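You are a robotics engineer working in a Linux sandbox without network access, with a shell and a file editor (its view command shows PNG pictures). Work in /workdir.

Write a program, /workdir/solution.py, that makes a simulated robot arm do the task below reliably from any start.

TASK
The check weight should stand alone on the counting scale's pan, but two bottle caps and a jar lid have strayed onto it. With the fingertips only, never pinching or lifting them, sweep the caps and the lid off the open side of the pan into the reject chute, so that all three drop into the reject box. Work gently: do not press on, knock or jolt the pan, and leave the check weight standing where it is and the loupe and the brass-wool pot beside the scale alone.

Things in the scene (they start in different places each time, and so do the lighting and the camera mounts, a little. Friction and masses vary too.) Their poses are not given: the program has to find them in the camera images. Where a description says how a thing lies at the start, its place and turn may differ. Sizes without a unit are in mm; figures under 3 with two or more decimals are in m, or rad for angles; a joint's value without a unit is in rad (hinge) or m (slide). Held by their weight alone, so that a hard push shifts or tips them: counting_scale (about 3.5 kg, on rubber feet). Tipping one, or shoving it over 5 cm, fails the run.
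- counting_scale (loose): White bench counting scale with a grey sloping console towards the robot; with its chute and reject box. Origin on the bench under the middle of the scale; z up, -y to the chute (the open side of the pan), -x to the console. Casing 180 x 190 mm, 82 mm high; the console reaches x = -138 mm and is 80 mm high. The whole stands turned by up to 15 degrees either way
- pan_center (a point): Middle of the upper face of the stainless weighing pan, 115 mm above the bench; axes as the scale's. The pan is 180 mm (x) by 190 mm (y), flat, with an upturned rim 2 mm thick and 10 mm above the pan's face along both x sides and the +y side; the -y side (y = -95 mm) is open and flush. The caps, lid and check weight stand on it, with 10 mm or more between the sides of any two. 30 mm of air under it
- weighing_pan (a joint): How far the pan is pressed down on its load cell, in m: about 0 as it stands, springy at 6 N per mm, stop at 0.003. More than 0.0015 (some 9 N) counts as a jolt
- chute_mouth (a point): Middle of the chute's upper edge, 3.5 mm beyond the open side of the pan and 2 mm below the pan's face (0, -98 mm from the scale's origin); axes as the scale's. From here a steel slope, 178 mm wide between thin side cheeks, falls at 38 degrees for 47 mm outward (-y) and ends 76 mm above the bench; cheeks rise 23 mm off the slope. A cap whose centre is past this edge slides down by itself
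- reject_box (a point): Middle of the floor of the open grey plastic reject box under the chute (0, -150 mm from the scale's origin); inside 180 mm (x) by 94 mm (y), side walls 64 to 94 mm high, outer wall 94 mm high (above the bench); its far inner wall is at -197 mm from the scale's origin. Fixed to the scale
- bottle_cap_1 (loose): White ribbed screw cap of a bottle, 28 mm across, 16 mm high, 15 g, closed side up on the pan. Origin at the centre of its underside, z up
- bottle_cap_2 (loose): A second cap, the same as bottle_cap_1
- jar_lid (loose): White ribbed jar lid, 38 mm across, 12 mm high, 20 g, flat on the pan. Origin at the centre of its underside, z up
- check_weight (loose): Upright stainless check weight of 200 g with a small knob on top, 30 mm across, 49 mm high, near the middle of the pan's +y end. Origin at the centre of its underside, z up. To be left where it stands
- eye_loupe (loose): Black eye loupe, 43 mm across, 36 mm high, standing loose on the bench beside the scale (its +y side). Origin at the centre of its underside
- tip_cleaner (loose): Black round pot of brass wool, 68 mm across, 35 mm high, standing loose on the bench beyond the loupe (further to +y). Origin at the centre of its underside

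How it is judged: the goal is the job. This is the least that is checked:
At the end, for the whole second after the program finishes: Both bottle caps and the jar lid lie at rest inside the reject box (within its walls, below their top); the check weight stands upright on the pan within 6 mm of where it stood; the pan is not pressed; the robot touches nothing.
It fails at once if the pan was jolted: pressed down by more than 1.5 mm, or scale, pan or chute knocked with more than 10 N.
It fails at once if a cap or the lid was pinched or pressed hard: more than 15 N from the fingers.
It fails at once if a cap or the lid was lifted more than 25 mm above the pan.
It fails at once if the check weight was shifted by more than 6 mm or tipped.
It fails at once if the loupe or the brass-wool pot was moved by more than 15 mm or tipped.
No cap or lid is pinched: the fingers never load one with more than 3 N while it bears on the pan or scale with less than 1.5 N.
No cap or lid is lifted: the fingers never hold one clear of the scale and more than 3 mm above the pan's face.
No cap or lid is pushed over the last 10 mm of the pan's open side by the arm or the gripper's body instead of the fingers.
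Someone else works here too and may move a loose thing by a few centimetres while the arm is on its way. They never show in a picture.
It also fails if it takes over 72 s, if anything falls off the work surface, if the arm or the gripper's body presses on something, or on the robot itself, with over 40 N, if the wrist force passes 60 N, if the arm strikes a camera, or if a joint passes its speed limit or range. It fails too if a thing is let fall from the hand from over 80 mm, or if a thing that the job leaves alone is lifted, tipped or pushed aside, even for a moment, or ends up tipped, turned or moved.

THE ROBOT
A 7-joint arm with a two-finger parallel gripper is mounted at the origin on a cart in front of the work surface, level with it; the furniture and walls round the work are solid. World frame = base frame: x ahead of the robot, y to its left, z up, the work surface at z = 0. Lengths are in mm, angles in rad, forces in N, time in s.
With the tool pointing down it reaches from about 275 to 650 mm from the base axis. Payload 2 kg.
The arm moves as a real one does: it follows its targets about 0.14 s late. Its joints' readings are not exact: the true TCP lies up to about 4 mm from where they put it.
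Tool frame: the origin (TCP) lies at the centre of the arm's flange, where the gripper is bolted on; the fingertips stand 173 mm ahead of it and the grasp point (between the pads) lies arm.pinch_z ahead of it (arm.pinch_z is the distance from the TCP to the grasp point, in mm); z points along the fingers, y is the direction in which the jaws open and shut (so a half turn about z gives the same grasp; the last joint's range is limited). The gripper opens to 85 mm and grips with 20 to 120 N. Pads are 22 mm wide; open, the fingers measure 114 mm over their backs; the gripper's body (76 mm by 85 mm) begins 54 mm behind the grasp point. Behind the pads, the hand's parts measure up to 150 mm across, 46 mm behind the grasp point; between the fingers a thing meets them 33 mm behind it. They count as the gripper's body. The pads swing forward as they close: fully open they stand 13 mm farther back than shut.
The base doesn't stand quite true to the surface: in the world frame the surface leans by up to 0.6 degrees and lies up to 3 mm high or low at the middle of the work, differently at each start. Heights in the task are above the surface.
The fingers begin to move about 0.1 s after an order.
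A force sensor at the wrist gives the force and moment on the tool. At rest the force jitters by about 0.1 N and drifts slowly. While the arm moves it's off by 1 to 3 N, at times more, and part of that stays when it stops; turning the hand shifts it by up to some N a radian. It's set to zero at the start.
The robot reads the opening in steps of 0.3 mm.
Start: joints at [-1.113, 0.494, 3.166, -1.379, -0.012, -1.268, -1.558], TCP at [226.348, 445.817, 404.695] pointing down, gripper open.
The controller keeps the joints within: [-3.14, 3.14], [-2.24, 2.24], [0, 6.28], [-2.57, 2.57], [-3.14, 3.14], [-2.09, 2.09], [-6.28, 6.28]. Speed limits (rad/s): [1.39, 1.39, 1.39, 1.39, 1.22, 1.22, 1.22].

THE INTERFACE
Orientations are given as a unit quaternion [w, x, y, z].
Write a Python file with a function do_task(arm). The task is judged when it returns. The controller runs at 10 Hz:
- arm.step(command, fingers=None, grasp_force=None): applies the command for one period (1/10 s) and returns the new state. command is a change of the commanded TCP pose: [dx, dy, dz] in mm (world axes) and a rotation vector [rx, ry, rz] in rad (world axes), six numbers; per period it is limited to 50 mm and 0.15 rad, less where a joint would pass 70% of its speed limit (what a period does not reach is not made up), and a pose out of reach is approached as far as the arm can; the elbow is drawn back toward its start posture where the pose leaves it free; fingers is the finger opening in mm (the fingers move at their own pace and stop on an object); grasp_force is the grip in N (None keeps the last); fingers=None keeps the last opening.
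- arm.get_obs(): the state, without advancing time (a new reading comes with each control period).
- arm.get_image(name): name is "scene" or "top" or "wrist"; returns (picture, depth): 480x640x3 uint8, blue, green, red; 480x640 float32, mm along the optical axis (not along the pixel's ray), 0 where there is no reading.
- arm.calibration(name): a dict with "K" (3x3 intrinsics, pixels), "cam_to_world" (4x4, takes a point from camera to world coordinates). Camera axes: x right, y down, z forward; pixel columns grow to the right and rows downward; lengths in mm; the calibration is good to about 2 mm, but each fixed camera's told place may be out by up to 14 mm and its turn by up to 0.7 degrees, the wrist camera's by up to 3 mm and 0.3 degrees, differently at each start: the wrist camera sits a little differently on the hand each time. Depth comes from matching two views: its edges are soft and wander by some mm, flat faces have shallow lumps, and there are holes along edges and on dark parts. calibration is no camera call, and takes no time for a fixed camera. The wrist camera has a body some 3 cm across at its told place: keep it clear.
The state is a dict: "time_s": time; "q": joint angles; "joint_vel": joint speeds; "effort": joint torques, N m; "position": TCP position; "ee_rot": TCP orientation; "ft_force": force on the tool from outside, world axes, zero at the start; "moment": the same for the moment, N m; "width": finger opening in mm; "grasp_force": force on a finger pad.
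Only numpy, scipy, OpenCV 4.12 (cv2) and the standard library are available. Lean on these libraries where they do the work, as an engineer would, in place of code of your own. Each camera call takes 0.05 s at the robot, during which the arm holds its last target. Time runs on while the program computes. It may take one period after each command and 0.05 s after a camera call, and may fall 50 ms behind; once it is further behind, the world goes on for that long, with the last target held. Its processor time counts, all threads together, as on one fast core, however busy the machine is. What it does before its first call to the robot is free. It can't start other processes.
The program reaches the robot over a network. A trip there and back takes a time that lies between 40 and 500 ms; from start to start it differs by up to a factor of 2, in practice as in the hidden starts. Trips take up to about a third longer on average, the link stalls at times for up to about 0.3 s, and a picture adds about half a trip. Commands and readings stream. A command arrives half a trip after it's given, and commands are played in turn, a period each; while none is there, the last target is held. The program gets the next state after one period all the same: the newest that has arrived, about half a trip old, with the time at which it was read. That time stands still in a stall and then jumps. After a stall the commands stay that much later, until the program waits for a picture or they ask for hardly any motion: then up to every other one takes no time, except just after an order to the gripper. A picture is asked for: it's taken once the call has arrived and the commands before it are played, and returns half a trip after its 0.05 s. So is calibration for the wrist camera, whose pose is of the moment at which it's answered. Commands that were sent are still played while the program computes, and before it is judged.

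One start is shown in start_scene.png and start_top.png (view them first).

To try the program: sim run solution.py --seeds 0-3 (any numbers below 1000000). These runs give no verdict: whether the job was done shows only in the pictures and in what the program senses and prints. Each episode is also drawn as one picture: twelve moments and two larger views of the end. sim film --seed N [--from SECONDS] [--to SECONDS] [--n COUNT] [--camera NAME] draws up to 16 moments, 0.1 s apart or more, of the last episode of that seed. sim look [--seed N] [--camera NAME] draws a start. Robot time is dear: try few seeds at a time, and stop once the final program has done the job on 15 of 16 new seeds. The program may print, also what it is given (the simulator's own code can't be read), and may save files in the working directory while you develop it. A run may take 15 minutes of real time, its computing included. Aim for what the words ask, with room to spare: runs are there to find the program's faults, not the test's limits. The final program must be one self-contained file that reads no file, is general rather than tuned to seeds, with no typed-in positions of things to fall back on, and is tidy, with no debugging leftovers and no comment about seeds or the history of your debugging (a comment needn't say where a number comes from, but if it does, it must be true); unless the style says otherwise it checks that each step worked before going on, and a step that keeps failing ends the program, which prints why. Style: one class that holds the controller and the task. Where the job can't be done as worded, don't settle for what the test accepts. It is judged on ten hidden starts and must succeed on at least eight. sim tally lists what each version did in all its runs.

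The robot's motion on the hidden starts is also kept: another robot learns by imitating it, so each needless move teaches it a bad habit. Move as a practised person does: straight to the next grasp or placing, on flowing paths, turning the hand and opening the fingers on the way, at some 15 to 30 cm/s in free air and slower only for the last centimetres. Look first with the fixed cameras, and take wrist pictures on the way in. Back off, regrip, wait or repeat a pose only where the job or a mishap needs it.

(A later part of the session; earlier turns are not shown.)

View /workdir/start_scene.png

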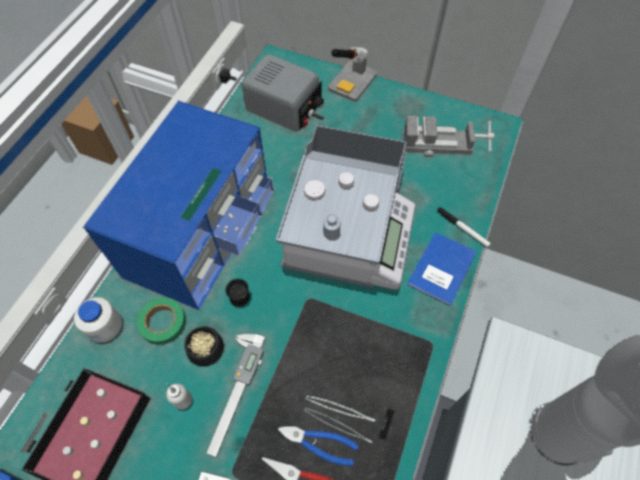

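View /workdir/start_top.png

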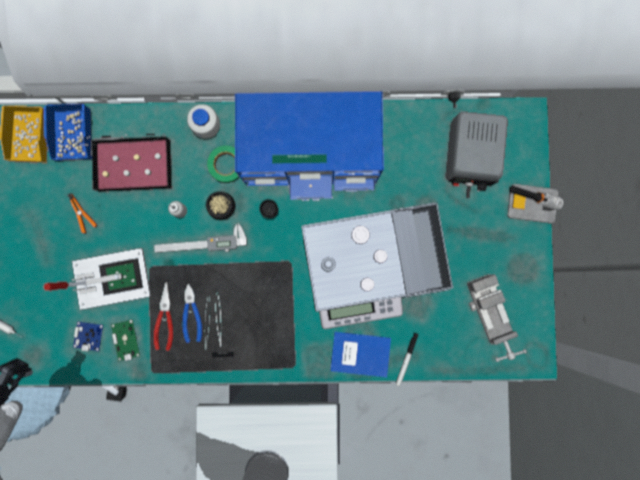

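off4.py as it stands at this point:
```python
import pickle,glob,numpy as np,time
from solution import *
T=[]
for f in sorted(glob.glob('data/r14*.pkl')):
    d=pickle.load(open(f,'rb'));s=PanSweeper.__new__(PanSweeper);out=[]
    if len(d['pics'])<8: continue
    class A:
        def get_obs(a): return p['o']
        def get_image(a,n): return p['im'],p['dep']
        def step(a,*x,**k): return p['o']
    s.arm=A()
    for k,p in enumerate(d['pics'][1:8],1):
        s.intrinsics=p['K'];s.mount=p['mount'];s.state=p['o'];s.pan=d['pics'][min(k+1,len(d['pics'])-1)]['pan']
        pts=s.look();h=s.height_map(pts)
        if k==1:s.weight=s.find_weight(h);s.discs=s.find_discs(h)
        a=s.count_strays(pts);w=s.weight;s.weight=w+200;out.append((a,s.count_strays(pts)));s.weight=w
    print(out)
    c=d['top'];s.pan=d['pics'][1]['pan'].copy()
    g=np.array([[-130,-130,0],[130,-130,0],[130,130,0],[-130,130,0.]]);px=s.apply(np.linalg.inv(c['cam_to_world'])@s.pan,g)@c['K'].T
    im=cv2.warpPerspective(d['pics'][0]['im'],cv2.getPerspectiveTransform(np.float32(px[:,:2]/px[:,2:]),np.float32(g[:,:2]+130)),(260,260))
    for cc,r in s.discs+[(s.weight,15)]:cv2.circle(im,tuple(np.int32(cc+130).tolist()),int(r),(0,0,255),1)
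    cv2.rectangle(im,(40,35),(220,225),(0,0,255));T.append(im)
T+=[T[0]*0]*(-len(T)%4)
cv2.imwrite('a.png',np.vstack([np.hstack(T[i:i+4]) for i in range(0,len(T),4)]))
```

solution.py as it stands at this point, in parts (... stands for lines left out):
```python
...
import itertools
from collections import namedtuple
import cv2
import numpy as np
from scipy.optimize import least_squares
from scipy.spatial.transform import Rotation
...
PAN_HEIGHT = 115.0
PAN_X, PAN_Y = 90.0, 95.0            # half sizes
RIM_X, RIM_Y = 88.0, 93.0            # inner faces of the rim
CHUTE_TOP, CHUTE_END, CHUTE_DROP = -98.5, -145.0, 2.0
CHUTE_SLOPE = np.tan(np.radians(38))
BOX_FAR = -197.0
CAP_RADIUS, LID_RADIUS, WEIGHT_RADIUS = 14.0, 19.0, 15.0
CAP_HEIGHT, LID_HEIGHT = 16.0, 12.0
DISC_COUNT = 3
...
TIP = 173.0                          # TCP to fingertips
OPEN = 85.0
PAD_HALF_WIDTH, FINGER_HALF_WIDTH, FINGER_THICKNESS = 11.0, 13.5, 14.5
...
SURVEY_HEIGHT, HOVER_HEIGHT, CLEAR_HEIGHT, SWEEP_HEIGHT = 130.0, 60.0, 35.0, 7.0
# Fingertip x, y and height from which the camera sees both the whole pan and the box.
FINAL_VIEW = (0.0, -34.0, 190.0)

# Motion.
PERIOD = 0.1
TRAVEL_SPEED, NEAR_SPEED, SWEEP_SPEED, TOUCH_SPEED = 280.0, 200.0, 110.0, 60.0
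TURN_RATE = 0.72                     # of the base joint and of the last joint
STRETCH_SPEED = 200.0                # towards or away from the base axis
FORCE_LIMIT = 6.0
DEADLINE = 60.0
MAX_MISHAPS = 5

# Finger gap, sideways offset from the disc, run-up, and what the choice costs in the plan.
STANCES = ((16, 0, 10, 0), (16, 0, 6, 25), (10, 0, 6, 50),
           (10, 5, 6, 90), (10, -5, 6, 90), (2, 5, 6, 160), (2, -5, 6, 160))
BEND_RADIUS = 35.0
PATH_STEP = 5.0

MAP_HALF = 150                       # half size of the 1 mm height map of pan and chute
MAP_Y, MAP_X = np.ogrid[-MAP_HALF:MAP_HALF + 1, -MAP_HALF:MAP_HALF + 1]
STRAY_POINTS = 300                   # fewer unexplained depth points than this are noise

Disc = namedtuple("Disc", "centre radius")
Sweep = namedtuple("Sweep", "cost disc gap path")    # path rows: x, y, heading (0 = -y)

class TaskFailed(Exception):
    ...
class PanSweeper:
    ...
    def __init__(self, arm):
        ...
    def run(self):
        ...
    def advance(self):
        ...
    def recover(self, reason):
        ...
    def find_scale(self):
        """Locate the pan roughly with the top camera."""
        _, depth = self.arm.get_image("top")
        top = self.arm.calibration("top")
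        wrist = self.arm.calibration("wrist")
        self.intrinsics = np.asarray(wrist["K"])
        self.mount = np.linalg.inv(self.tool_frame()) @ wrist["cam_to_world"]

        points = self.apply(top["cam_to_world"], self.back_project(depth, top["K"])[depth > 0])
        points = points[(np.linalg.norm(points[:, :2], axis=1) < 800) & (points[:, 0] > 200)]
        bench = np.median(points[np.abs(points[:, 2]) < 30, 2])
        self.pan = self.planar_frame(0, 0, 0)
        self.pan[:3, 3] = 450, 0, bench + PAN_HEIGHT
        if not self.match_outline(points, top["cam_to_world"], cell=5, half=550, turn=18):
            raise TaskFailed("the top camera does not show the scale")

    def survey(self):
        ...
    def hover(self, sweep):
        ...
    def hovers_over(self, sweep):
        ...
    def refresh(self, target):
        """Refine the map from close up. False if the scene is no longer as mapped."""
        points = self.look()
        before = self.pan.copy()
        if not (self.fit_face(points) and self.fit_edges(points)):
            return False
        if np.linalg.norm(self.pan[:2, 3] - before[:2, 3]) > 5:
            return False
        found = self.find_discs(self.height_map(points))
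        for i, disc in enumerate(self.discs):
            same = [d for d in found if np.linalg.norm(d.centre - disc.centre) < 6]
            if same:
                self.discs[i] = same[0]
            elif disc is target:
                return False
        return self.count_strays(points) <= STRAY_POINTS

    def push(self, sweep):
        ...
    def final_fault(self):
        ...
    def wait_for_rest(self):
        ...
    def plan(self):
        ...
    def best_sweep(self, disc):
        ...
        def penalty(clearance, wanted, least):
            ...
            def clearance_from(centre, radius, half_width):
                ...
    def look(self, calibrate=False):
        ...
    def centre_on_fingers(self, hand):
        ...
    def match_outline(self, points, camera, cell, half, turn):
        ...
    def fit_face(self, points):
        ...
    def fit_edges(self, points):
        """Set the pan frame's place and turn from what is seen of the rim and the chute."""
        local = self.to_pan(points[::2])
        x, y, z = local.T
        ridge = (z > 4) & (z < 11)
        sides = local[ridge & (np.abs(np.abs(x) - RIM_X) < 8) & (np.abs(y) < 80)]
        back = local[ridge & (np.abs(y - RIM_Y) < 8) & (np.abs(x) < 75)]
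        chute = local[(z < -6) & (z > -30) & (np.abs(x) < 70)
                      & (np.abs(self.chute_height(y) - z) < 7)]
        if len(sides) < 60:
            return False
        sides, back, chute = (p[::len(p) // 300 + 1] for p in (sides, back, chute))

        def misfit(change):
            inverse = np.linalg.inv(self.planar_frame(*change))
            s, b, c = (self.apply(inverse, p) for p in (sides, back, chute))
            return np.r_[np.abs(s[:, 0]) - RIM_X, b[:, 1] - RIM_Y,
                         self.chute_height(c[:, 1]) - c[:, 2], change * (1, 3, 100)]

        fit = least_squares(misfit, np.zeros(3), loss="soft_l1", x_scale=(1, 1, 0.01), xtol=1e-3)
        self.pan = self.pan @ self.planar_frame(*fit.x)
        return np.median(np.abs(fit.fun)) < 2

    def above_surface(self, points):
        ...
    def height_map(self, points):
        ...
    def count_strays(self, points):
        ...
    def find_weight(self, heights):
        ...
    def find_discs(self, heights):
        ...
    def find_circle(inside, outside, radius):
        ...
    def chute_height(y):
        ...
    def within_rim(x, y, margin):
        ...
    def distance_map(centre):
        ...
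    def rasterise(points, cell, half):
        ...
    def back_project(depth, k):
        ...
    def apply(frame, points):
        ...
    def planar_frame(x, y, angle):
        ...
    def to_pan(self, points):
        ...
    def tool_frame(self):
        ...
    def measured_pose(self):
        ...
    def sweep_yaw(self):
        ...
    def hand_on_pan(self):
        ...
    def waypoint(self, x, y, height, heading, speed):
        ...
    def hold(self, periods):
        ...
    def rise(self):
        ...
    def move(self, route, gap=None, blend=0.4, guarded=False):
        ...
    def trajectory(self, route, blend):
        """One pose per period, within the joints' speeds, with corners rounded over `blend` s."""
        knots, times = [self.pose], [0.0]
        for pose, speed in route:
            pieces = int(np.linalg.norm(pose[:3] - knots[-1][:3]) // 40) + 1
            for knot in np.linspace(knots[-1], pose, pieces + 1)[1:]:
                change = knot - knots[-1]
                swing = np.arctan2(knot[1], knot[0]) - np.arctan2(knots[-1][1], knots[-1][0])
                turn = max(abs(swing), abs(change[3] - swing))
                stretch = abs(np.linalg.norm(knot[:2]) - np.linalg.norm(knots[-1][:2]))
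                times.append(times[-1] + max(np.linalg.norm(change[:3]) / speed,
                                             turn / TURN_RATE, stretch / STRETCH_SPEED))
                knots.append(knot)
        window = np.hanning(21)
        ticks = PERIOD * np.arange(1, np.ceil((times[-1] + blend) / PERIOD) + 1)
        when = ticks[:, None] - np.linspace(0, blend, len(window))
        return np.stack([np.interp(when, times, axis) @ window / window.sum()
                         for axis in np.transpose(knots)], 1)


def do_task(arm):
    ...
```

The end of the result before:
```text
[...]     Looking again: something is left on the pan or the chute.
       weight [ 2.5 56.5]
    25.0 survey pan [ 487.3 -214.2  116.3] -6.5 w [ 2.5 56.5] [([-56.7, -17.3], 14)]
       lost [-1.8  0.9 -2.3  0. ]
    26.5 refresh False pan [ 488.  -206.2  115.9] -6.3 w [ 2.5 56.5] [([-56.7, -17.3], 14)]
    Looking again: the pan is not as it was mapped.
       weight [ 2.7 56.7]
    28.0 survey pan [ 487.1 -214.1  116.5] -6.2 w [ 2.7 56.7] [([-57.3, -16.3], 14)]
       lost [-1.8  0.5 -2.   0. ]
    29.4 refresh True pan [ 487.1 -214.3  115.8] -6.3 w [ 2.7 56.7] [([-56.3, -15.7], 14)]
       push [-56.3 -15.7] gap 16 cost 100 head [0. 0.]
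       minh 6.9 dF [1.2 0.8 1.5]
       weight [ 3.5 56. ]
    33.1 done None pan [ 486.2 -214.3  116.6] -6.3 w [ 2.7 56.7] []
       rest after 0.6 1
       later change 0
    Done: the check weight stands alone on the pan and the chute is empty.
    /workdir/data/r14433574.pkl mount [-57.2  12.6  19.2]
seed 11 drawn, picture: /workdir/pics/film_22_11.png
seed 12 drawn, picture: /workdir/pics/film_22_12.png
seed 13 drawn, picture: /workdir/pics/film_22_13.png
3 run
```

```bash
cd /workdir; python3 - <<'E'
s=open('solution.py').read()
def rep(a,b):
    global s
    assert s.count(a)==1,a
    s=s.replace(a,b)
rep('''        if len(sides) < 60:
            return False
        sides, back, chute = (p[::len(p) // 300 + 1] for p in (sides, back, chute))
''','''        # An edge with few points is out of view, and those points are noise.
        sides, back, chute = (p[::len(p) // 300 + 1] if len(p) > 150 else p[:0]
                              for p in (sides, back, chute))
        if not len(sides):
            return False
''')
rep("before[:2, 3]) > 5","before[:2, 3]) > 7")
rep("# towards or away from the base axis","# outwards and upwards together, for shoulder and elbow")
rep("stretch = abs(np.linalg.norm(knot[:2]) - np.linalg.norm(knots[-1][:2]))","stretch = np.hypot(np.hypot(*knot[:2]) - np.hypot(*knots[-1][:2]), change[2])")
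open('solution.py','w').write(s)
E
cat > off5.py <<'E'
import pickle,glob,numpy as np,time
from solution import *
np.set_printoptions(precision=1,suppress=True,linewidth=250)
for f in sorted(glob.glob('data/r14*.pkl')):
    d=pickle.load(open(f,'rb'));s=PanSweeper.__new__(PanSweeper);out=[]
    class A:
        def get_obs(a): return p['o']
        def get_image(a,n): return p['im'],p['dep']
        def step(a,*x,**k): return p['o']
    s.arm=A()
    for k,p in enumerate(d['pics'][2:],2):
        s.intrinsics=p['K'];s.mount=p['mount'];s.state=p['o'];s.pan=d['pics'][2]['pan'].copy();b=s.pan.copy()
        pts=s.look()
        if abs(s.hand_on_pan()[2]-60)<5 and s.hand_on_pan()[1]>-55:
            ok=s.fit_face(pts) and s.fit_edges(pts);L=s.to_pan(pts[::2]);x,y,z=L.T;r=(z>4)&(z<11)
            out.append(f"{ok:d}{s.pan[:2,3]-b[:2,3]} {(r&(abs(abs(x)-88)<8)&(abs(y)<80)).sum()},{(r&(abs(y-93)<8)&(abs(x)<75)).sum()},{((z<-6)&(z>-30)&(abs(x)<70)&(abs(s.chute_height(y)-z)<7)).sum()}")
    print(' | '.join(out))
E
python3 off5.py; python3 mkdev.py; sim run dev.py --seeds 14-17 | grep -v drawn
```

```text

1[-0.1 -0.2] 2143,0,7090 | 1[ 0.3 -0.1] 932,53,0 | 1[-0.4  0. ] 2817,453,0
1[0.4 0.2] 1674,0,10408 | 1[-0.5  0.3] 2092,192,0 | 1[ 0.4 -1.2] 1032,155,0
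1[ 0.9 -0.8] 1913,0,10498 | 1[0. 0.] 2084,99,0 | 1[ 1.4 -1.3] 1008,214,0
1[ 0.8 -0.2] 2007,0,8982 | 1[ 1.1 -0.2] 1062,134,0 | 1[-0.1 -0.4] 2818,403,0
1[0.5 0.8] 1979,0,7001 | 1[-0.6  0.1] 2378,18,0 | 1[ 0.4 -0.8] 924,239,0
1[ 0.5 -0.1] 2032,0,7243 | 1[-0.3  0.1] 2649,17,0 | 1[ 1.  -0.2] 1030,113,0
1[ 0.5 -0.2] 1732,0,10541 | 1[0.8 0.6] 2821,489,0 | 1[ 1.3 -1. ] 973,331,0
1[ 0.3 -1. ] 1853,0,10203 | 1[ 1.3 -0.2] 1110,73,0 | 1[0.3 0.5] 1973,468,0
1[0.2 0.6] 1755,0,10276 | 1[-0.8  0.4] 2762,345,0 | 1[ 0.4 -0.6] 979,546,0
1[-0.1 -0.4] 2075,0,6539 | 1[-0.2  0. ] 2430,5,0 | 1[ 0.5 -1.5] 962,210,0
1[ 1.1 -0.7] 2150,0,9375 | 1[0.9 0.1] 940,54,0 | 1[0.4 0.1] 3094,68,0
1[0.1 0.4] 1202,796,7274 | 1[ 0.1 -0. ] 1007,51,0 | 1[-0.3  0.2] 2015,0,6303 | 1[-0.3  0. ] 2314,2,0 | 1[-0.3  0.2] 1714,0,10566
1[-2.2 -0.9] 1152,726,7701 | 1[ 1.  -0.2] 883,118,0 | 1[-0.2  0. ] 2415,151,0 | 1[0.3 0.1] 2016,552,0 | 1[ 0.2 -0. ] 2378,2,1
1[0. 0.] 1275,901,7520 | 1[ 0.6 -0.1] 1028,70,0 | 1[-0.3  0. ] 2539,104,0 | 1[ 0.1 -0. ] 2297,488,0 | 1[-0.  0.] 2509,0,13 | 1[0. 0.] 2494,1,1
seed 14: ran (21.36 s, 0.45 s of it while the program computed)
  peaks (forces smoothed over 0.04 s; joint_speed as a share of its limit): {'wrist_N': 1.54, 'joint_speed': 0.62}
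  printed:
    0.0 top pan [ 475.  -195.   112.1] 10.0 w None []
       weight [ 4.  54.5]
    4.3 survey pan [ 475.8 -201.6  116. ] 11.0 w [ 4.  54.5] [([-50.7, 2.3], 19), ([-1.0, -48.0], 14), ([54.0, 12.0], 14)]
    5.6 refresh True pan [ 475.9 -201.5  115.8] 10.9 w [ 4.  54.5] [([-51.5, 1.5], 19), ([-0.7, -47.3], 14), ([54.0, 12.0], 14)]
       push [ -0.7 -47.3] gap 16 cost 70 head [0. 0.]
       minh 7.1 dF [1.  1.  1.4]
    9.7 refresh True pan [ 475.5 -201.7  115.4] 11.1 w [ 4.  54.5] [([-50.3, 3.3], 19), ([53.5, 12.5], 14)]
       push [-50.3   3.3] gap 16 cost 125 head [0. 0.]
       minh 6.7 dF [0.8 0.8 1.4]
    14.2 refresh True pan [ 476.3 -203.   115.9] 11.2 w [ 4.  54.5] [([52.5, 12.5], 14)]
       push [52.5 12.5] gap 16 cost 134 head [0. 0.]
       minh 6.9 dF [1.1 1.  1.3]
       weight [ 3.3 53.3]
    18.3 done None pan [ 475.4 -201.7  116.4] 10.6 w [ 4.  54.5] []
       rest after 0.7 2
       later change 0
    Done: the check weight stands alone on the pan and the chute is empty.
    /workdir/data/r14478842.pkl mount [-57.2  11.9  19.2]
seed 15: ran (22.6 s, 0.41 s of it while the program computed)
  peaks (forces smoothed over 0.04 s; joint_speed as a share of its limit): {'wrist_N': 1.8, 'joint_speed': 0.64}
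  printed:
    0.0 top pan [ 475.  -205.   116.1] -12.0 w None []
       weight [ 0.7 61.7]
    4.4 survey pan [ 470.1 -208.2  112. ] -12.6 w [ 0.7 61.7] [([53.0, 22.5], 19), ([-52.2, -17.4], 14), ([0.0, -40.5], 14)]
    5.8 refresh True pan [ 470.4 -208.9  112.1] -12.6 w [ 0.7 61.7] [([53.0, 21.0], 19), ([-52.7, -17.0], 14), ([-0.5, -39.5], 14)]
       push [ -0.5 -39.5] gap 16 cost 75 head [0. 0.]
       minh 7.1 dF [0.7 0.6 0.9]
    10.4 refresh True pan [ 470.  -208.8  111.8] -12.9 w [ 0.7 61.7] [([53.0, 23.0], 19), ([-51.5, -17.5], 14)]
       push [-51.5 -17.5] gap 16 cost 100 head [0. 0.]
       minh 6.8 dF [0.6 1.1 1.8]
    15.2 refresh True pan [ 470.9 -209.8  112.2] -12.5 w [ 0.7 61.7] [([52.0, 21.5], 19)]
       push [52.  21.5] gap 16 cost 141 head [0. 0.]
       minh 7.0 dF [1.  1.3 1.2]
       weight [ 0.3 62.3]
    19.5 done None pan [ 470.1 -207.7  112. ] -12.5 w [ 0.7 61.7] []
       rest after 0.5 1
       later change 0
    Done: the check weight stands alone on the pan and the chute is empty.
    /workdir/data/r14482446.pkl mount [-57.2   8.6  19.2]
seed 16: ran (22.05 s, 0.44 s of it while the program computed)
  peaks (forces smoothed over 0.04 s; joint_speed as a share of its limit): {'wrist_N': 1.53, 'joint_speed': 0.64}
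  printed:
    0.0 top pan [ 475.  -235.   113.4] -4.0 w None []
       weight [-1.5 56.5]
    4.6 survey pan [ 477.8 -212.8  116.9] -3.5 w [-1.5 56.5] [([-5.5, -43.5], 19), ([-51.0, -22.5], 14), ([49.8, 10.4], 14)]
    6.0 refresh True pan [ 478.9 -213.4  117.3] -4.0 w [-1.5 56.5] [([-5.5, -43.5], 19), ([-52.1, -23.1], 14), ([49.8, 10.6], 14)]
       push [ -5.5 -43.5] gap 16 cost 75 head [0. 0.]
       minh 7.0 dF [0.9 0.8 1.1]
    10.3 refresh True pan [ 478.8 -213.4  116.8] -4.4 w [-1.5 56.5] [([-51.5, -23.5], 14), ([49.3, 10.7], 14)]
       push [-51.5 -23.5] gap 16 cost 90 head [0. 0.]
       minh 6.7 dF [1.  1.  1.3]
    14.8 refresh True pan [ 479.5 -213.5  117.6] -3.9 w [-1.5 56.5] [([48.5, 9.5], 14)]
       push [48.5  9.5] gap 16 cost 125 head [0. 0.]
       minh 7.0 dF [1.2 0.9 1.5]
       weight [-1.  57.5]
    19.0 done None pan [ 477.3 -212.4  116.4] -3.8 w [-1.5 56.5] []
       rest after 0.5 1
       later change 0
    Done: the check weight stands alone on the pan and the chute is empty.
    /workdir/data/r14481030.pkl mount [-57.2  10.7  19.2]
seed 17: ran (21.54 s, 0.42 s of it while the program computed)
  peaks (forces smoothed over 0.04 s; joint_speed as a share of its limit): {'wrist_N': 1.45, 'joint_speed': 0.64}
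  printed:
    0.0 top pan [ 455. -225.  111.] -6.0 w None []
       weight [ 1.5 52. ]
    4.4 survey pan [ 468.1 -233.3  116.5] -3.4 w [ 1.5 52. ] [([3.5, -58.0], 19), ([-54.7, -5.3], 14), ([49.2, 25.0], 14)]
    5.7 refresh True pan [ 469.1 -233.8  116.8] -3.5 w [ 1.5 52. ] [([3.0, -57.5], 19), ([-54.5, -6.5], 14), ([49.2, 25.0], 14)]
       push [  3.  -57.5] gap 16 cost 65 head [0. 0.]
       minh 7.2 dF [0.8 1.5 1.6]
    9.8 refresh True pan [ 468.3 -233.7  116.1] -3.5 w [ 1.5 52. ] [([-54.5, -5.0], 14), ([48.8, 25.8], 14)]
       push [-54.5  -5. ] gap 16 cost 110 head [0. 0.]
       minh 6.7 dF [1.1 1.6 1.1]
    14.4 refresh True pan [ 469.1 -234.3  117.1] -3.1 w [ 1.5 52. ] [([48.5, 24.5], 14)]
       push [48.5 24.5] gap 16 cost 146 head [-5. -5.]
       minh 7.0 dF [1.2 0.8 2. ]
       weight [ 1. 51.]
    18.7 done None pan [ 467.7 -233.2  117. ] -3.4 w [ 1.5 52. ] []
       rest after 0.4 1
       later change 0
    Done: the check weight stands alone on the pan and the chute is empty.
    /workdir/data/r14478650.pkl mount [-57.2  10.6  19.2]
4 run
```

```bash
cd /workdir; python3 - <<'E'
s=open('solution.py').read()
a='''        points = points[(np.linalg.norm(points[:, :2], axis=1) < 800) & (points[:, 0] > 200)]
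        bench = np.median(points[np.abs(points[:, 2]) < 30, 2])
        self.pan = self.planar_frame(0, 0, 0)
        self.pan[:3, 3] = 450, 0, bench + PAN_HEIGHT
        if not self.match_outline(points, top["cam_to_world"], cell=5, half=550, turn=18):
'''
b='''        points = points[(np.linalg.norm(points[:, :2], axis=1) < SEARCH_RADIUS)
                        & (points[:, 0] > 0)]
        self.pan = np.eye(4)
        self.pan[2, 3] = np.median(points[np.abs(points[:, 2]) < 30, 2]) + PAN_HEIGHT
        if not self.match_outline(points, top["cam_to_world"], cell=5, half=SEARCH_RADIUS, turn=18):
'''
assert a in s
s=s.replace(a,b).replace("MAP_HALF = 150 ","# Perception.\nSEARCH_RADIUS = 800                  # about the base axis, for the scale\nMAP_HALF = 150 ")
open('solution.py','w').write(s)
import pickle,numpy as np,cv2,glob,time
from solution import *
for f in sorted(glob.glob('data/r14*.pkl')):
    d=pickle.load(open(f,'rb'));p=d['pics'][0]
    class A:
        def get_obs(a): return p['o']
        def get_image(a,n): return p['im'],p['dep']
        def calibration(a,n): return d['top']
    S=PanSweeper(A());t=time.time();S.find_scale();print((S.pan[:3,3]-d['pics'][1]['pan'][:3,3]).round(),round(time.time()-t,2),end=' ')
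d=pickle.load(open('data/r14481030.pkl','rb'))
t=np.array([o['time_s'] for c,o in d['log']]);P=np.array([o['position'] for c,o in d['log']]);W=np.array([o['width'] for c,o in d['log']])
k=np.r_[True,np.diff(t)>.01];t,P,W=t[k],P[k],W[k];v=np.linalg.norm(np.diff(P,axis=0),axis=1)/np.diff(t)
im=np.full((400,1400,3),255,'u1')
for y,x,c in((v,(t[1:]+t[:-1])/2,(0,0,255)),(P[:,2]-290,t,(255,0,0)),(W,t,(0,150,0))):cv2.polylines(im,[np.int32(np.c_[x*62,380-y])],0,c)
cv2.imwrite('a.png',im)
E
cat solution.py; awk 'length>100' solution.py
```

View /workdir/a.png

```text
[ 0.  0. -1.] 0.07 [ 0.  0. -0.] 0.06 [ 0.  0. -0.] 0.05 [0. 0. 0.] 0.05 [ 0.  0. -1.] 0.05 [ 0.  0. -0.] 0.05 [0. 0. 0.] 0.05 [ 0.  0. -0.] 0.05 [-5.  0. -1.] 0.05 [0. 0. 0.] 0.05 [-5. -5. -0.] 0.05 [ 0.  0. -0.] 0.05 [ 0.  0. -0.] 0.05 [ 0.  0. -0.] 0.05 [ 0.  0. -0.] 0.05 [ 0.  0. -0.] 0.05 [ 0.  0. -0.] 0.05 [ 0.  0. -0.] 0.05 [ 0.  0. -0.] 0.05 """Sweep two bottle caps and a jar lid off a counting scale's pan into its reject box.

The top camera finds the scale and the wrist camera maps the pan. Each disc (cap or lid) is
then pushed off the open side in the notch between the slightly parted fingertips, which
stay a few millimetres above the pan. Lengths are in mm, angles in rad. The "pan frame" has
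its origin in the middle of the pan's face, z up and -y towards the chute.
"""
import itertools
from collections import namedtuple

import cv2
import numpy as np
from scipy.optimize import least_squares
from scipy.spatial.transform import Rotation

# The scale and the things on it.
PAN_HEIGHT = 115.0
PAN_X, PAN_Y = 90.0, 95.0            # half sizes
RIM_X, RIM_Y = 88.0, 93.0            # inner faces of the rim
CHUTE_TOP, CHUTE_END, CHUTE_DROP = -98.5, -145.0, 2.0
CHUTE_SLOPE = np.tan(np.radians(38))
BOX_FAR = -197.0
CAP_RADIUS, LID_RADIUS, WEIGHT_RADIUS = 14.0, 19.0, 15.0
CAP_HEIGHT, LID_HEIGHT = 16.0, 12.0
DISC_COUNT = 3

# The hand.
TIP = 173.0                          # TCP to fingertips
OPEN = 85.0
PAD_HALF_WIDTH, FINGER_HALF_WIDTH, FINGER_THICKNESS = 11.0, 13.5, 14.5

# Fingertip heights above the pan.
SURVEY_HEIGHT, HOVER_HEIGHT, CLEAR_HEIGHT, SWEEP_HEIGHT = 130.0, 60.0, 35.0, 7.0

# Fingertip x, y and height from which the camera sees both the whole pan and the box.
FINAL_VIEW = (0.0, -34.0, 190.0)

# Motion.
PERIOD = 0.1
TRAVEL_SPEED, NEAR_SPEED, SWEEP_SPEED, TOUCH_SPEED = 280.0, 200.0, 110.0, 60.0
TURN_RATE = 0.72                     # of the base joint and of the last joint
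STRETCH_SPEED = 200.0                # outwards and upwards together, for shoulder and elbow
FORCE_LIMIT = 6.0
DEADLINE = 60.0
MAX_MISHAPS = 5

# Finger gap, sideways offset from the disc, run-up, and what the choice costs in the plan.
STANCES = ((16, 0, 10, 0), (16, 0, 6, 25), (10, 0, 6, 50),
           (10, 5, 6, 90), (10, -5, 6, 90), (2, 5, 6, 160), (2, -5, 6, 160))
BEND_RADIUS = 35.0
PATH_STEP = 5.0

# Perception.
SEARCH_RADIUS = 800                  # about the base axis, for the scale
MAP_HALF = 150                       # half size of the 1 mm height map of pan and chute
MAP_Y, MAP_X = np.ogrid[-MAP_HALF:MAP_HALF + 1, -MAP_HALF:MAP_HALF + 1]
STRAY_POINTS = 300                   # fewer unexplained depth points than this are noise

Disc = namedtuple("Disc", "centre radius")
Sweep = namedtuple("Sweep", "cost disc gap path")    # path rows: x, y, heading (0 = -y)


class TaskFailed(Exception):
    """A step of the task cannot be completed."""


class PanSweeper:
    """Controller and task."""

    def __init__(self, arm):
        self.arm = arm
        self.state = arm.get_obs()
        self.pose = self.measured_pose()     # commanded x, y, z, yaw of the TCP
        self.gap = OPEN
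        self.intrinsics = None               # wrist camera
        self.mount = None                    # wrist camera to tool
        self.pan = None                      # pan frame to world
        self.weight = None                   # pan frame
        self.discs = []                      # those on the pan, pan frame
        self.picture = None                  # latest wrist picture, grey
        self.mishaps = 0

    # ---------------------------------------------------------------- task

    def run(self):
        self.find_scale()
        self.survey()
        if len(self.discs) != DISC_COUNT:
            self.recover(f"{len(self.discs)} of {DISC_COUNT} discs seen on the pan")
        while True:
            if self.state["time_s"] > DEADLINE:
                raise TaskFailed("out of time")
            if self.discs:
                self.advance()
            elif fault := self.final_fault():
                self.recover(fault)
            else:
                break
        self.wait_for_rest()
        print("Done: the check weight stands alone on the pan and the chute is empty.")

    def advance(self):
        """Take the next step towards sweeping off a disc, and check it."""
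        sweep = self.plan()
        if not self.hovers_over(sweep):
            self.hover(sweep)
            if not self.refresh(sweep.disc):
                self.recover("the pan is not as it was mapped")
        elif not self.push(sweep):
            self.recover("the fingers met resistance")
        elif self.discs and self.count_strays(self.look()) > STRAY_POINTS:
            self.recover("a disc did not go down the chute")

    def recover(self, reason):
        """Map the pan afresh, unless too much has gone wrong already."""
        self.mishaps += 1
        if self.mishaps > MAX_MISHAPS:
            raise TaskFailed(f"{reason}, after {MAX_MISHAPS} recoveries")
        print(f"Looking again: {reason}.")
        self.survey()

    def find_scale(self):
        """Locate the pan roughly with the top camera."""
        _, depth = self.arm.get_image("top")
        top = self.arm.calibration("top")
        wrist = self.arm.calibration("wrist")
        self.intrinsics = np.asarray(wrist["K"])
        self.mount = np.linalg.inv(self.tool_frame()) @ wrist["cam_to_world"]

        points = self.apply(top["cam_to_world"], self.back_project(depth, top["K"])[depth > 0])
        points = points[(np.linalg.norm(points[:, :2], axis=1) < SEARCH_RADIUS)
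                        & (points[:, 0] > 0)]
        self.pan = np.eye(4)
        self.pan[2, 3] = np.median(points[np.abs(points[:, 2]) < 30, 2]) + PAN_HEIGHT
        if not self.match_outline(points, top["cam_to_world"], cell=5, half=SEARCH_RADIUS, turn=18):
            raise TaskFailed("the top camera does not show the scale")

    def survey(self):
        """From above the pan, locate the pan, the weight and all discs."""
        for _ in range(3):
            self.rise()
            self.move([self.waypoint(0, 0, SURVEY_HEIGHT, 0, TRAVEL_SPEED)], OPEN, blend=0.6)
            points = self.look(calibrate=True)
            camera = self.tool_frame() @ self.mount
            local = self.to_pan(points[::4])
            self.pan[2, 3] += np.median(local[(np.abs(local[:, :2]) < 60).all(1), 2])
            if not (self.match_outline(points[::4], camera, cell=2, half=200, turn=16)
                    and self.fit_face(points) and self.fit_edges(points)):
                raise TaskFailed("the wrist camera does not show the pan")
            heights = self.height_map(points)
            self.weight = self.find_weight(heights)
            self.discs = self.find_discs(heights)
            centred = np.linalg.norm(self.hand_on_pan()[:2]) < 20
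            if self.weight is not None and (centred or len(self.discs) == DISC_COUNT):
                return
        raise TaskFailed("the check weight is not to be seen on the pan")

    def hover(self, sweep):
        """Travel to above the start of a sweep, setting hand and fingers on the way."""
        x, y, heading = sweep.path[0]
        self.rise()
        self.move([self.waypoint(x, y, HOVER_HEIGHT, heading, TRAVEL_SPEED)], sweep.gap)

    def hovers_over(self, sweep):
        x, y, height, heading = self.hand_on_pan()
        return (np.hypot(x - sweep.path[0, 0], y - sweep.path[0, 1]) < 12
                and abs(heading - sweep.path[0, 2]) < 0.2
                and abs(height - HOVER_HEIGHT) < 10 and sweep.gap == self.gap)

    def refresh(self, target):
        """Refine the map from close up. False if the scene is no longer as mapped."""
        points = self.look()
        before = self.pan.copy()
        if not (self.fit_face(points) and self.fit_edges(points)):
            return False
        if np.linalg.norm(self.pan[:2, 3] - before[:2, 3]) > 7:
            return False
        found = self.find_discs(self.height_map(points))
        for i, disc in enumerate(self.discs):
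            same = [d for d in found if np.linalg.norm(d.centre - disc.centre) < 6]
            if same:
                self.discs[i] = same[0]
            elif disc is target:
                return False
        return self.count_strays(points) <= STRAY_POINTS

    def push(self, sweep):
        """Come down behind the disc, push it over the edge and lift off in one motion."""
        for _ in range(10):
            if abs(self.state["width"] - sweep.gap) < 2:
                break
            self.hold(1)
        else:
            raise TaskFailed("the fingers do not reach their opening")
        x, y, heading = sweep.path[0]
        route = [self.waypoint(x, y, CAP_HEIGHT + 6, heading, NEAR_SPEED),
                 self.waypoint(x, y, SWEEP_HEIGHT, heading, TOUCH_SPEED)]
        for i, (x, y, heading) in enumerate(sweep.path[1:]):
            gentle = i < 3 or y < -PAN_Y + 20
            route.append(self.waypoint(x, y, SWEEP_HEIGHT, heading,
                                       TOUCH_SPEED if gentle else SWEEP_SPEED))
        route.append(self.waypoint(x, y, CLEAR_HEIGHT, heading, NEAR_SPEED))
        self.discs = [d for d in self.discs if d is not sweep.disc]
        if self.discs:
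            route.append(self.waypoint(x, y + 20, HOVER_HEIGHT, heading, NEAR_SPEED))
            return self.move(route, guarded=True)
        route.append(self.waypoint(*FINAL_VIEW, 0, TRAVEL_SPEED))
        return self.move(route, OPEN, guarded=True)

    def final_fault(self):
        """What is wrong, unless the weight stands where it stood, and alone."""
        if np.linalg.norm(self.hand_on_pan()[:3] - FINAL_VIEW) > 10:
            self.move([self.waypoint(*FINAL_VIEW, 0, TRAVEL_SPEED)], OPEN)
        self.hold(2)
        points = self.look()
        if not (self.fit_face(points) and self.fit_edges(points)):
            return "the pan is not where it was mapped"
        weight = self.find_weight(self.height_map(points))
        if weight is None or np.linalg.norm(weight - self.weight) > 6:
            return "the check weight is not where it was mapped"
        if self.count_strays(points) > STRAY_POINTS:
            return "something is left on the pan or the chute"
        return None

    def wait_for_rest(self):
        """A disc that lands on its edge may roll: watch the box until nothing moves."""
        corners = np.array([(x, y, -PAN_HEIGHT) for x, y in (
            (-PAN_X, CHUTE_END), (PAN_X, CHUTE_END), (PAN_X, BOX_FAR), (-PAN_X, BOX_FAR))])
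        camera = self.tool_frame() @ self.mount
        pixels = self.apply(np.linalg.inv(camera) @ self.pan, corners) @ self.intrinsics.T
        floor = np.zeros(self.picture.shape, np.uint8)
        cv2.fillConvexPoly(floor, np.int32(pixels[:, :2] / pixels[:, 2:]), 1)
        floor = cv2.dilate(floor, np.ones((15, 15))) > 0
        give_up = min(self.state["time_s"] + 12, DEADLINE + 8)
        while self.state["time_s"] < give_up:
            before = self.picture
            self.look()
            change = cv2.GaussianBlur(self.picture - before, (0, 0), 1.5)
            if np.count_nonzero(np.abs(change[floor]) > 15) < 15:
                return
        raise TaskFailed("the pan is clear, but something still moves in the box")

    # ------------------------------------------------------------ planning

    def plan(self):
        """The cheapest sweep of any disc that keeps clear of everything else."""
        best = min((self.best_sweep(disc) for disc in self.discs), key=lambda s: s.cost)
        if not np.isfinite(best.cost):
            raise TaskFailed("there is no room for the fingers behind any disc")
        return best

    def best_sweep(self, disc):
        """Search paths that run straight at some heading and then bend towards the chute."""
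        others = [d for d in self.discs if d is not disc]
        hand = self.hand_on_pan()
        angles = np.radians([0, 5, 10, 15, 20, 30, 45, 60, 75, 90, 105])
        first, straight = np.array(list(itertools.product(
            np.r_[angles, -angles[1:]], (0, 20, 45, 300)))).T[:, :, None]
        along = np.arange(0, 260, PATH_STEP)
        bend = np.maximum(along - straight, 0) / BEND_RADIUS
        heading = np.sign(first) * np.maximum(np.abs(first) - bend, 0)
        ahead = np.stack([np.sin(heading), -np.cos(heading)], -1)
        side = np.stack([np.cos(heading), np.sin(heading)], -1)
        centres = disc.centre + PATH_STEP * (np.cumsum(ahead, 1) - ahead)

        # A sweep ends when the front of the fingers has reached the chute.
        over = centres[..., 1] + (disc.radius - 1) * np.cos(heading) < CHUTE_TOP - 1
        over[:, 0] = False
        last = over.argmax(1)
        used = np.arange(len(along)) <= last[:, None]
        exit_heading = np.take_along_axis(heading, last[:, None], 1)[:, 0]
        base_cost = (PATH_STEP * last + 60 * np.abs(first[:, 0])
                     + 40 * np.abs(first[:, 0] - exit_heading))
        base_cost[~over.any(1) | (np.abs(exit_heading) > 0.4)] = np.inf

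        def penalty(clearance, wanted, least):
            clearance = np.where(used, clearance, np.inf).min(1)
            return np.where(clearance < least, np.inf, 4 * np.maximum(wanted - clearance, 0) ** 2)

        clearances = [(np.linalg.norm(centres - self.weight, axis=-1) - WEIGHT_RADIUS, 10, 3),
                      (RIM_X - np.abs(centres[..., 0]), 6, 0), (RIM_Y - centres[..., 1], 6, 0)]
        clearances += [(np.linalg.norm(centres - d.centre, axis=-1) - d.radius, 6, -4)
                       for d in others]
        for distance, wanted, least in clearances:
            now = distance[0, 0] - disc.radius
            base_cost += penalty(distance - disc.radius, min(wanted, now), min(least, now - 0.5))

        best = Sweep(np.inf, disc, None, None)
        for gap, offset, run_up, stance_cost in STANCES:
            if base_cost.min() + stance_cost >= best.cost:
                break
            reach = PAD_HALF_WIDTH + np.sqrt(disc.radius ** 2 - max(gap / 2 - abs(offset), 0) ** 2)
            fingers = centres - reach * ahead + offset * side
            fingers[:, 0] -= run_up * ahead[:, 0]
            half_span = gap / 2 + FINGER_THICKNESS

            def clearance_from(centre, radius, half_width):
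                to = centre - fingers
                return np.hypot(np.maximum(np.abs((to * ahead).sum(-1)) - half_width, 0),
                                np.maximum(np.abs((to * side).sum(-1)) - half_span, 0)) - radius

            extent = PAD_HALF_WIDTH * np.abs(ahead) + half_span * np.abs(side)
            cost = (base_cost + stance_cost
                    + 0.5 * np.linalg.norm(fingers[:, 0] - hand[:2], axis=-1)
                    + 40 * np.abs(first[:, 0] - hand[3]) + 10 * (gap != self.gap)
                    + penalty(clearance_from(self.weight, WEIGHT_RADIUS, FINGER_HALF_WIDTH), 12, 3)
                    + penalty(RIM_X - np.abs(fingers[..., 0]) - extent[..., 0], 7, 2)
                    + penalty(RIM_Y - fingers[..., 1] - extent[..., 1], 7, 2))
            for other in others:
                cost += penalty(clearance_from(other.centre, other.radius, PAD_HALF_WIDTH), 8, 2.5)
            i = cost.argmin()
            if cost[i] < best.cost:
                best = Sweep(cost[i], disc, gap, np.c_[fingers[i], heading[i]][used[i]])
        return best

    # ---------------------------------------------------------- perception

    def look(self, calibrate=False):
        """World points from the wrist camera, without those on the hand."""
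        self.hold(1)
        picture, depth = self.arm.get_image("wrist")
        self.picture = np.float32(cv2.cvtColor(picture, cv2.COLOR_BGR2GRAY))
        self.state = self.arm.get_obs()
        for _ in range(10):                  # the link may still be delivering older readings
            if np.abs(self.state["joint_vel"]).max() < 0.08:
                break
            self.hold(1)
        self.pose = self.measured_pose()
        in_tool = self.apply(self.mount, self.back_project(depth, self.intrinsics))
        hand = (depth > 0) & (in_tool[..., 2] < TIP + 4)
        shift = self.centre_on_fingers(in_tool[hand]) if calibrate else 0
        scene = (depth > 0) & (cv2.dilate(hand.astype(np.uint8), np.ones((11, 11))) == 0)
        return self.apply(self.tool_frame(), in_tool[scene] + (0, shift, 0))

    def centre_on_fingers(self, hand):
        """Correct the camera's sideways place by the open pads' faces; return the correction."""
        pads = hand[(np.abs(hand[:, 0]) < 6) & (np.abs(hand[:, 2] - 141) < 11), 1]
        faces = [pads[np.abs(pads - y) < 6] for y in (-OPEN / 2, OPEN / 2)]
        if min(map(len, faces)) < 50:
            return 0.0
        shift = -np.mean([np.median(face) for face in faces])
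        self.mount[1, 3] += shift
        return shift

    def match_outline(self, points, camera, cell, half, turn):
        """Move the pan frame to the best match of a pan-sized plateau, within +-turn degrees."""
        local, eye = self.to_pan(points), self.to_pan(camera[:3, 3])
        # A point below the pan's level counts where its ray passed through that level.
        low = local[:, 2] < 0
        local[low, :2] = eye[:2] + (local[low, :2] - eye[:2]) * eye[2] / (eye[2] - local[low, 2:])
        heights = self.rasterise(local, cell, half)
        evidence = (((heights > -15) & (heights < 55)).astype(np.float32)
                    - ((heights < -22) | (heights > 70)))
        n = 140 // cell
        x, y = np.meshgrid(*[np.arange(-n, n + 1) * float(cell)] * 2)
        best = (-np.inf, None)
        for angle in np.radians(np.arange(-turn, turn + 1, 2)):
            u = np.abs(x * np.cos(angle) + y * np.sin(angle))
            v = y * np.cos(angle) - x * np.sin(angle)
            plateau = (u < PAN_X) & (v < PAN_Y) & (v > CHUTE_TOP - 18)
            around = (u < PAN_X + 20) & (v < PAN_Y + 20) & (v > CHUTE_TOP - 38)
            template = np.float32((2 * plateau - 1 * around) / plateau.sum())
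            _, score, _, at = cv2.minMaxLoc(cv2.matchTemplate(evidence, template, cv2.TM_CCORR))
            if score > best[0]:
                best = score, self.planar_frame(*((np.array(at) + n) * cell - half), angle)
        self.pan = self.pan @ best[1]
        return best[0] > 0.6

    def fit_face(self, points):
        """Set the pan frame's height and lean from the pan's face."""
        local = self.to_pan(points[::5])
        local = local[(np.abs(local[:, :2]) < 78).all(1) & (np.abs(local[:, 2]) < 30)]
        if len(local) < 2000:
            return False
        design = np.c_[local[:, :2], np.ones(len(local))]
        plane = np.array([0, 0, np.percentile(local[:, 2], 35)])
        for tolerance in (4, 2.5, 1.5):
            on = np.abs(local[:, 2] - design @ plane) < tolerance
            plane = np.linalg.lstsq(design[on], local[on, 2], rcond=None)[0]
        if on.mean() < 0.4 or np.hypot(*plane[:2]) > 0.04:
            return False
        change = np.eye(4)
        change[:3, :3] = Rotation.from_rotvec([plane[1], -plane[0], 0]).as_matrix()
        change[2, 3] = plane[2]
        self.pan = self.pan @ change
        return True

    def fit_edges(self, points):
        """Set the pan frame's place and turn from what is seen of the rim and the chute."""
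        local = self.to_pan(points[::2])
        x, y, z = local.T
        ridge = (z > 4) & (z < 11)
        sides = local[ridge & (np.abs(np.abs(x) - RIM_X) < 8) & (np.abs(y) < 80)]
        back = local[ridge & (np.abs(y - RIM_Y) < 8) & (np.abs(x) < 75)]
        chute = local[(z < -6) & (z > -30) & (np.abs(x) < 70)
                      & (np.abs(self.chute_height(y) - z) < 7)]
        # An edge with few points is out of view, and those points are noise.
        sides, back, chute = (p[::len(p) // 300 + 1] if len(p) > 150 else p[:0]
                              for p in (sides, back, chute))
        if not len(sides):
            return False

        def misfit(change):
            inverse = np.linalg.inv(self.planar_frame(*change))
            s, b, c = (self.apply(inverse, p) for p in (sides, back, chute))
            return np.r_[np.abs(s[:, 0]) - RIM_X, b[:, 1] - RIM_Y,
                         self.chute_height(c[:, 1]) - c[:, 2], change * (1, 3, 100)]

        fit = least_squares(misfit, np.zeros(3), loss="soft_l1", x_scale=(1, 1, 0.01), xtol=1e-3)
        self.pan = self.pan @ self.planar_frame(*fit.x)
        return np.median(np.abs(fit.fun)) < 2

    def above_surface(self, points):
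        """Points in the pan frame, with z counted from the pan or the chute beneath them."""
        local = self.to_pan(points)
        local[:, 2] -= np.minimum(self.chute_height(local[:, 1]), 0)
        return local

    def height_map(self, points):
        """Heights over the pan and the chute, NaN where they are not seen."""
        return self.rasterise(self.above_surface(points), 1, MAP_HALF)

    def count_strays(self, points):
        """How many points stand out from pan or chute without belonging to a mapped thing."""
        local = self.above_surface(points)
        strays = local[(local[:, 2] > 8) & self.within_rim(*local.T[:2], margin=6), :2]
        for centre, radius in self.discs + [(self.weight, WEIGHT_RADIUS + 5)]:
            strays = strays[np.linalg.norm(strays - centre, axis=1) > radius + 5]
        return len(strays)

    def find_weight(self, heights):
        tall = (heights > 26) & (heights < 60) & self.within_rim(MAP_X, MAP_Y, margin=0)
        centre, fill = self.find_circle(tall, heights < 8, WEIGHT_RADIUS)
        return centre if fill > 0.5 else None

    def find_discs(self, heights):
        raised = (heights > 7) & (heights < 22) & self.within_rim(MAP_X, MAP_Y, margin=2)
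        if self.weight is not None:
            raised &= self.distance_map(self.weight) > WEIGHT_RADIUS + 2
        discs = []
        while len(discs) < DISC_COUNT:
            centre, fill = self.find_circle(raised, heights < 4, CAP_RADIUS)
            if fill < 0.6:
                break
            near = self.distance_map(centre)
            top = np.median(heights[raised & (near < CAP_RADIUS - 3)])
            radius = CAP_RADIUS if top > (CAP_HEIGHT + LID_HEIGHT) / 2 else LID_RADIUS
            centre, _ = self.find_circle(raised & (near < 2 * radius - CAP_RADIUS + 3),
                                         heights < 4, radius)
            discs.append(Disc(centre, radius))
            raised &= self.distance_map(centre) > radius + 2
        return discs

    @staticmethod
    def find_circle(inside, outside, radius):
        """Centre of the circle that best covers `inside` and avoids `outside`, and its fill."""
        n = int(radius) + 1
        kernel = np.clip(radius + 0.5 - np.hypot(*np.mgrid[-n:n + 1, -n:n + 1]), 0, 1)
        score = cv2.filter2D(inside.astype(np.float32) - outside, -1, kernel / kernel.sum())
        rows, columns = np.nonzero(score >= score.max() - 0.01)
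        middle = np.argmin(np.hypot(rows - np.median(rows), columns - np.median(columns)))
        peak = np.hypot(rows - rows[middle], columns - columns[middle]) < 8
        return np.array([columns[peak].mean(), rows[peak].mean()]) - MAP_HALF, score.max()

    @staticmethod
    def chute_height(y):
        return (y - CHUTE_TOP) * CHUTE_SLOPE - CHUTE_DROP

    @staticmethod
    def within_rim(x, y, margin):
        return (np.abs(x) < RIM_X - margin) & (y < RIM_Y - margin) & (y > CHUTE_END + margin)

    @staticmethod
    def distance_map(centre):
        return np.hypot(MAP_X - centre[0], MAP_Y - centre[1])

    @staticmethod
    def rasterise(points, cell, half):
        """Greatest z per cell of a square grid about the origin (rows y, columns x)."""
        size = 2 * half // cell + 1
        index = np.rint((points[:, :2] + half) / cell).astype(int)
        keep = ((index >= 0) & (index < size)).all(1)
        grid = np.full(size * size, -np.inf)
        np.maximum.at(grid, index[keep, 1] * size + index[keep, 0], points[keep, 2])
        return np.where(np.isinf(grid), np.nan, grid).reshape(size, size)

    @staticmethod
    def back_project(depth, k):
        v, u = np.ogrid[:depth.shape[0], :depth.shape[1]]
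        return np.dstack([(u - k[0][2]) / k[0][0] * depth, (v - k[1][2]) / k[1][1] * depth, depth])

    # -------------------------------------------------------------- frames

    @staticmethod
    def apply(frame, points):
        frame = np.asarray(frame)
        return (points.reshape(-1, 3) @ frame[:3, :3].T + frame[:3, 3]).reshape(points.shape)

    @staticmethod
    def planar_frame(x, y, angle):
        c, s = np.cos(angle), np.sin(angle)
        return np.array([[c, -s, 0, x], [s, c, 0, y], [0, 0, 1, 0], [0, 0, 0, 1]])

    def to_pan(self, points):
        return self.apply(np.linalg.inv(self.pan), points)

    def tool_frame(self):
        frame = np.eye(4)
        frame[:3, :3] = Rotation.from_quat(np.roll(self.state["ee_rot"], -1)).as_matrix()
        frame[:3, 3] = self.state["position"]
        return frame

    def measured_pose(self):
        tool = self.tool_frame()
        yaw = np.arctan2(-tool[0, 0], tool[1, 0]) + np.pi / 2
        return np.r_[tool[:3, 3], yaw]

    def sweep_yaw(self):
        """The hand's yaw at heading 0: the camera leads the fingers towards the chute."""
        return np.arctan2(self.pan[1, 0], self.pan[0, 0]) + np.pi / 2

    def hand_on_pan(self):
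        """The fingertips' x, y, height and heading in the pan frame."""
        return np.r_[self.to_pan(self.pose[:3] - (0, 0, TIP)), self.pose[3] - self.sweep_yaw()]

    def waypoint(self, x, y, height, heading, speed):
        """TCP pose and speed of approach for a fingertip pose in the pan frame."""
        position = self.apply(self.pan, np.array([x, y, height])) + (0, 0, TIP)
        return np.r_[position, self.sweep_yaw() + heading], speed

    # -------------------------------------------------------------- motion

    def hold(self, periods):
        for _ in range(periods):
            self.state = self.arm.step(np.zeros(6))

    def rise(self):
        """Lift the fingers straight up if they are down among the things on the pan."""
        x, y, height, heading = self.hand_on_pan()
        if height < HOVER_HEIGHT - 5:
            self.move([self.waypoint(x, y, HOVER_HEIGHT, heading, NEAR_SPEED)])

    def move(self, route, gap=None, blend=0.4, guarded=False):
        """Follow waypoints in one flowing motion; if guarded, stop on contact and return False.

        The fingers are set to `gap` as soon as they are clear of the pan after the lowest point.
        """
        resting_force = np.array(self.state["ft_force"])
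        targets = self.trajectory(route, blend)
        low = np.flatnonzero(self.to_pan(targets[:, :3])[:, 2] - TIP < CLEAR_HEIGHT)
        clear_at = low[-1] + 1 if len(low) else 0
        for i, target in enumerate(targets):
            fingers = None
            if i == clear_at and gap not in (None, self.gap):
                fingers = self.gap = gap
            change = target - self.pose
            self.state = self.arm.step(np.r_[change[:3], 0, 0, change[3]], fingers=fingers)
            self.pose = target
            force = np.linalg.norm(self.state["ft_force"] - resting_force)
            if guarded and i < clear_at and force > FORCE_LIMIT:
                return False
        return True

    def trajectory(self, route, blend):
        """One pose per period, within the joints' speeds, with corners rounded over `blend` s."""
        knots, times = [self.pose], [0.0]
        for pose, speed in route:
            pieces = int(np.linalg.norm(pose[:3] - knots[-1][:3]) // 40) + 1
            for knot in np.linspace(knots[-1], pose, pieces + 1)[1:]:
                change = knot - knots[-1]
                swing = np.arctan2(knot[1], knot[0]) - np.arctan2(knots[-1][1], knots[-1][0])
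                turn = max(abs(swing), abs(change[3] - swing))
                stretch = np.hypot(np.hypot(*knot[:2]) - np.hypot(*knots[-1][:2]), change[2])
                times.append(times[-1] + max(np.linalg.norm(change[:3]) / speed,
                                             turn / TURN_RATE, stretch / STRETCH_SPEED))
                knots.append(knot)
        window = np.hanning(21)
        ticks = PERIOD * np.arange(1, np.ceil((times[-1] + blend) / PERIOD) + 1)
        when = ticks[:, None] - np.linspace(0, blend, len(window))
        return np.stack([np.interp(when, times, axis) @ window / window.sum()
                         for axis in np.transpose(knots)], 1)


def do_task(arm):
    try:
        PanSweeper(arm).run()
    except TaskFailed as failure:
        print(f"Stopped: {failure}.")
```

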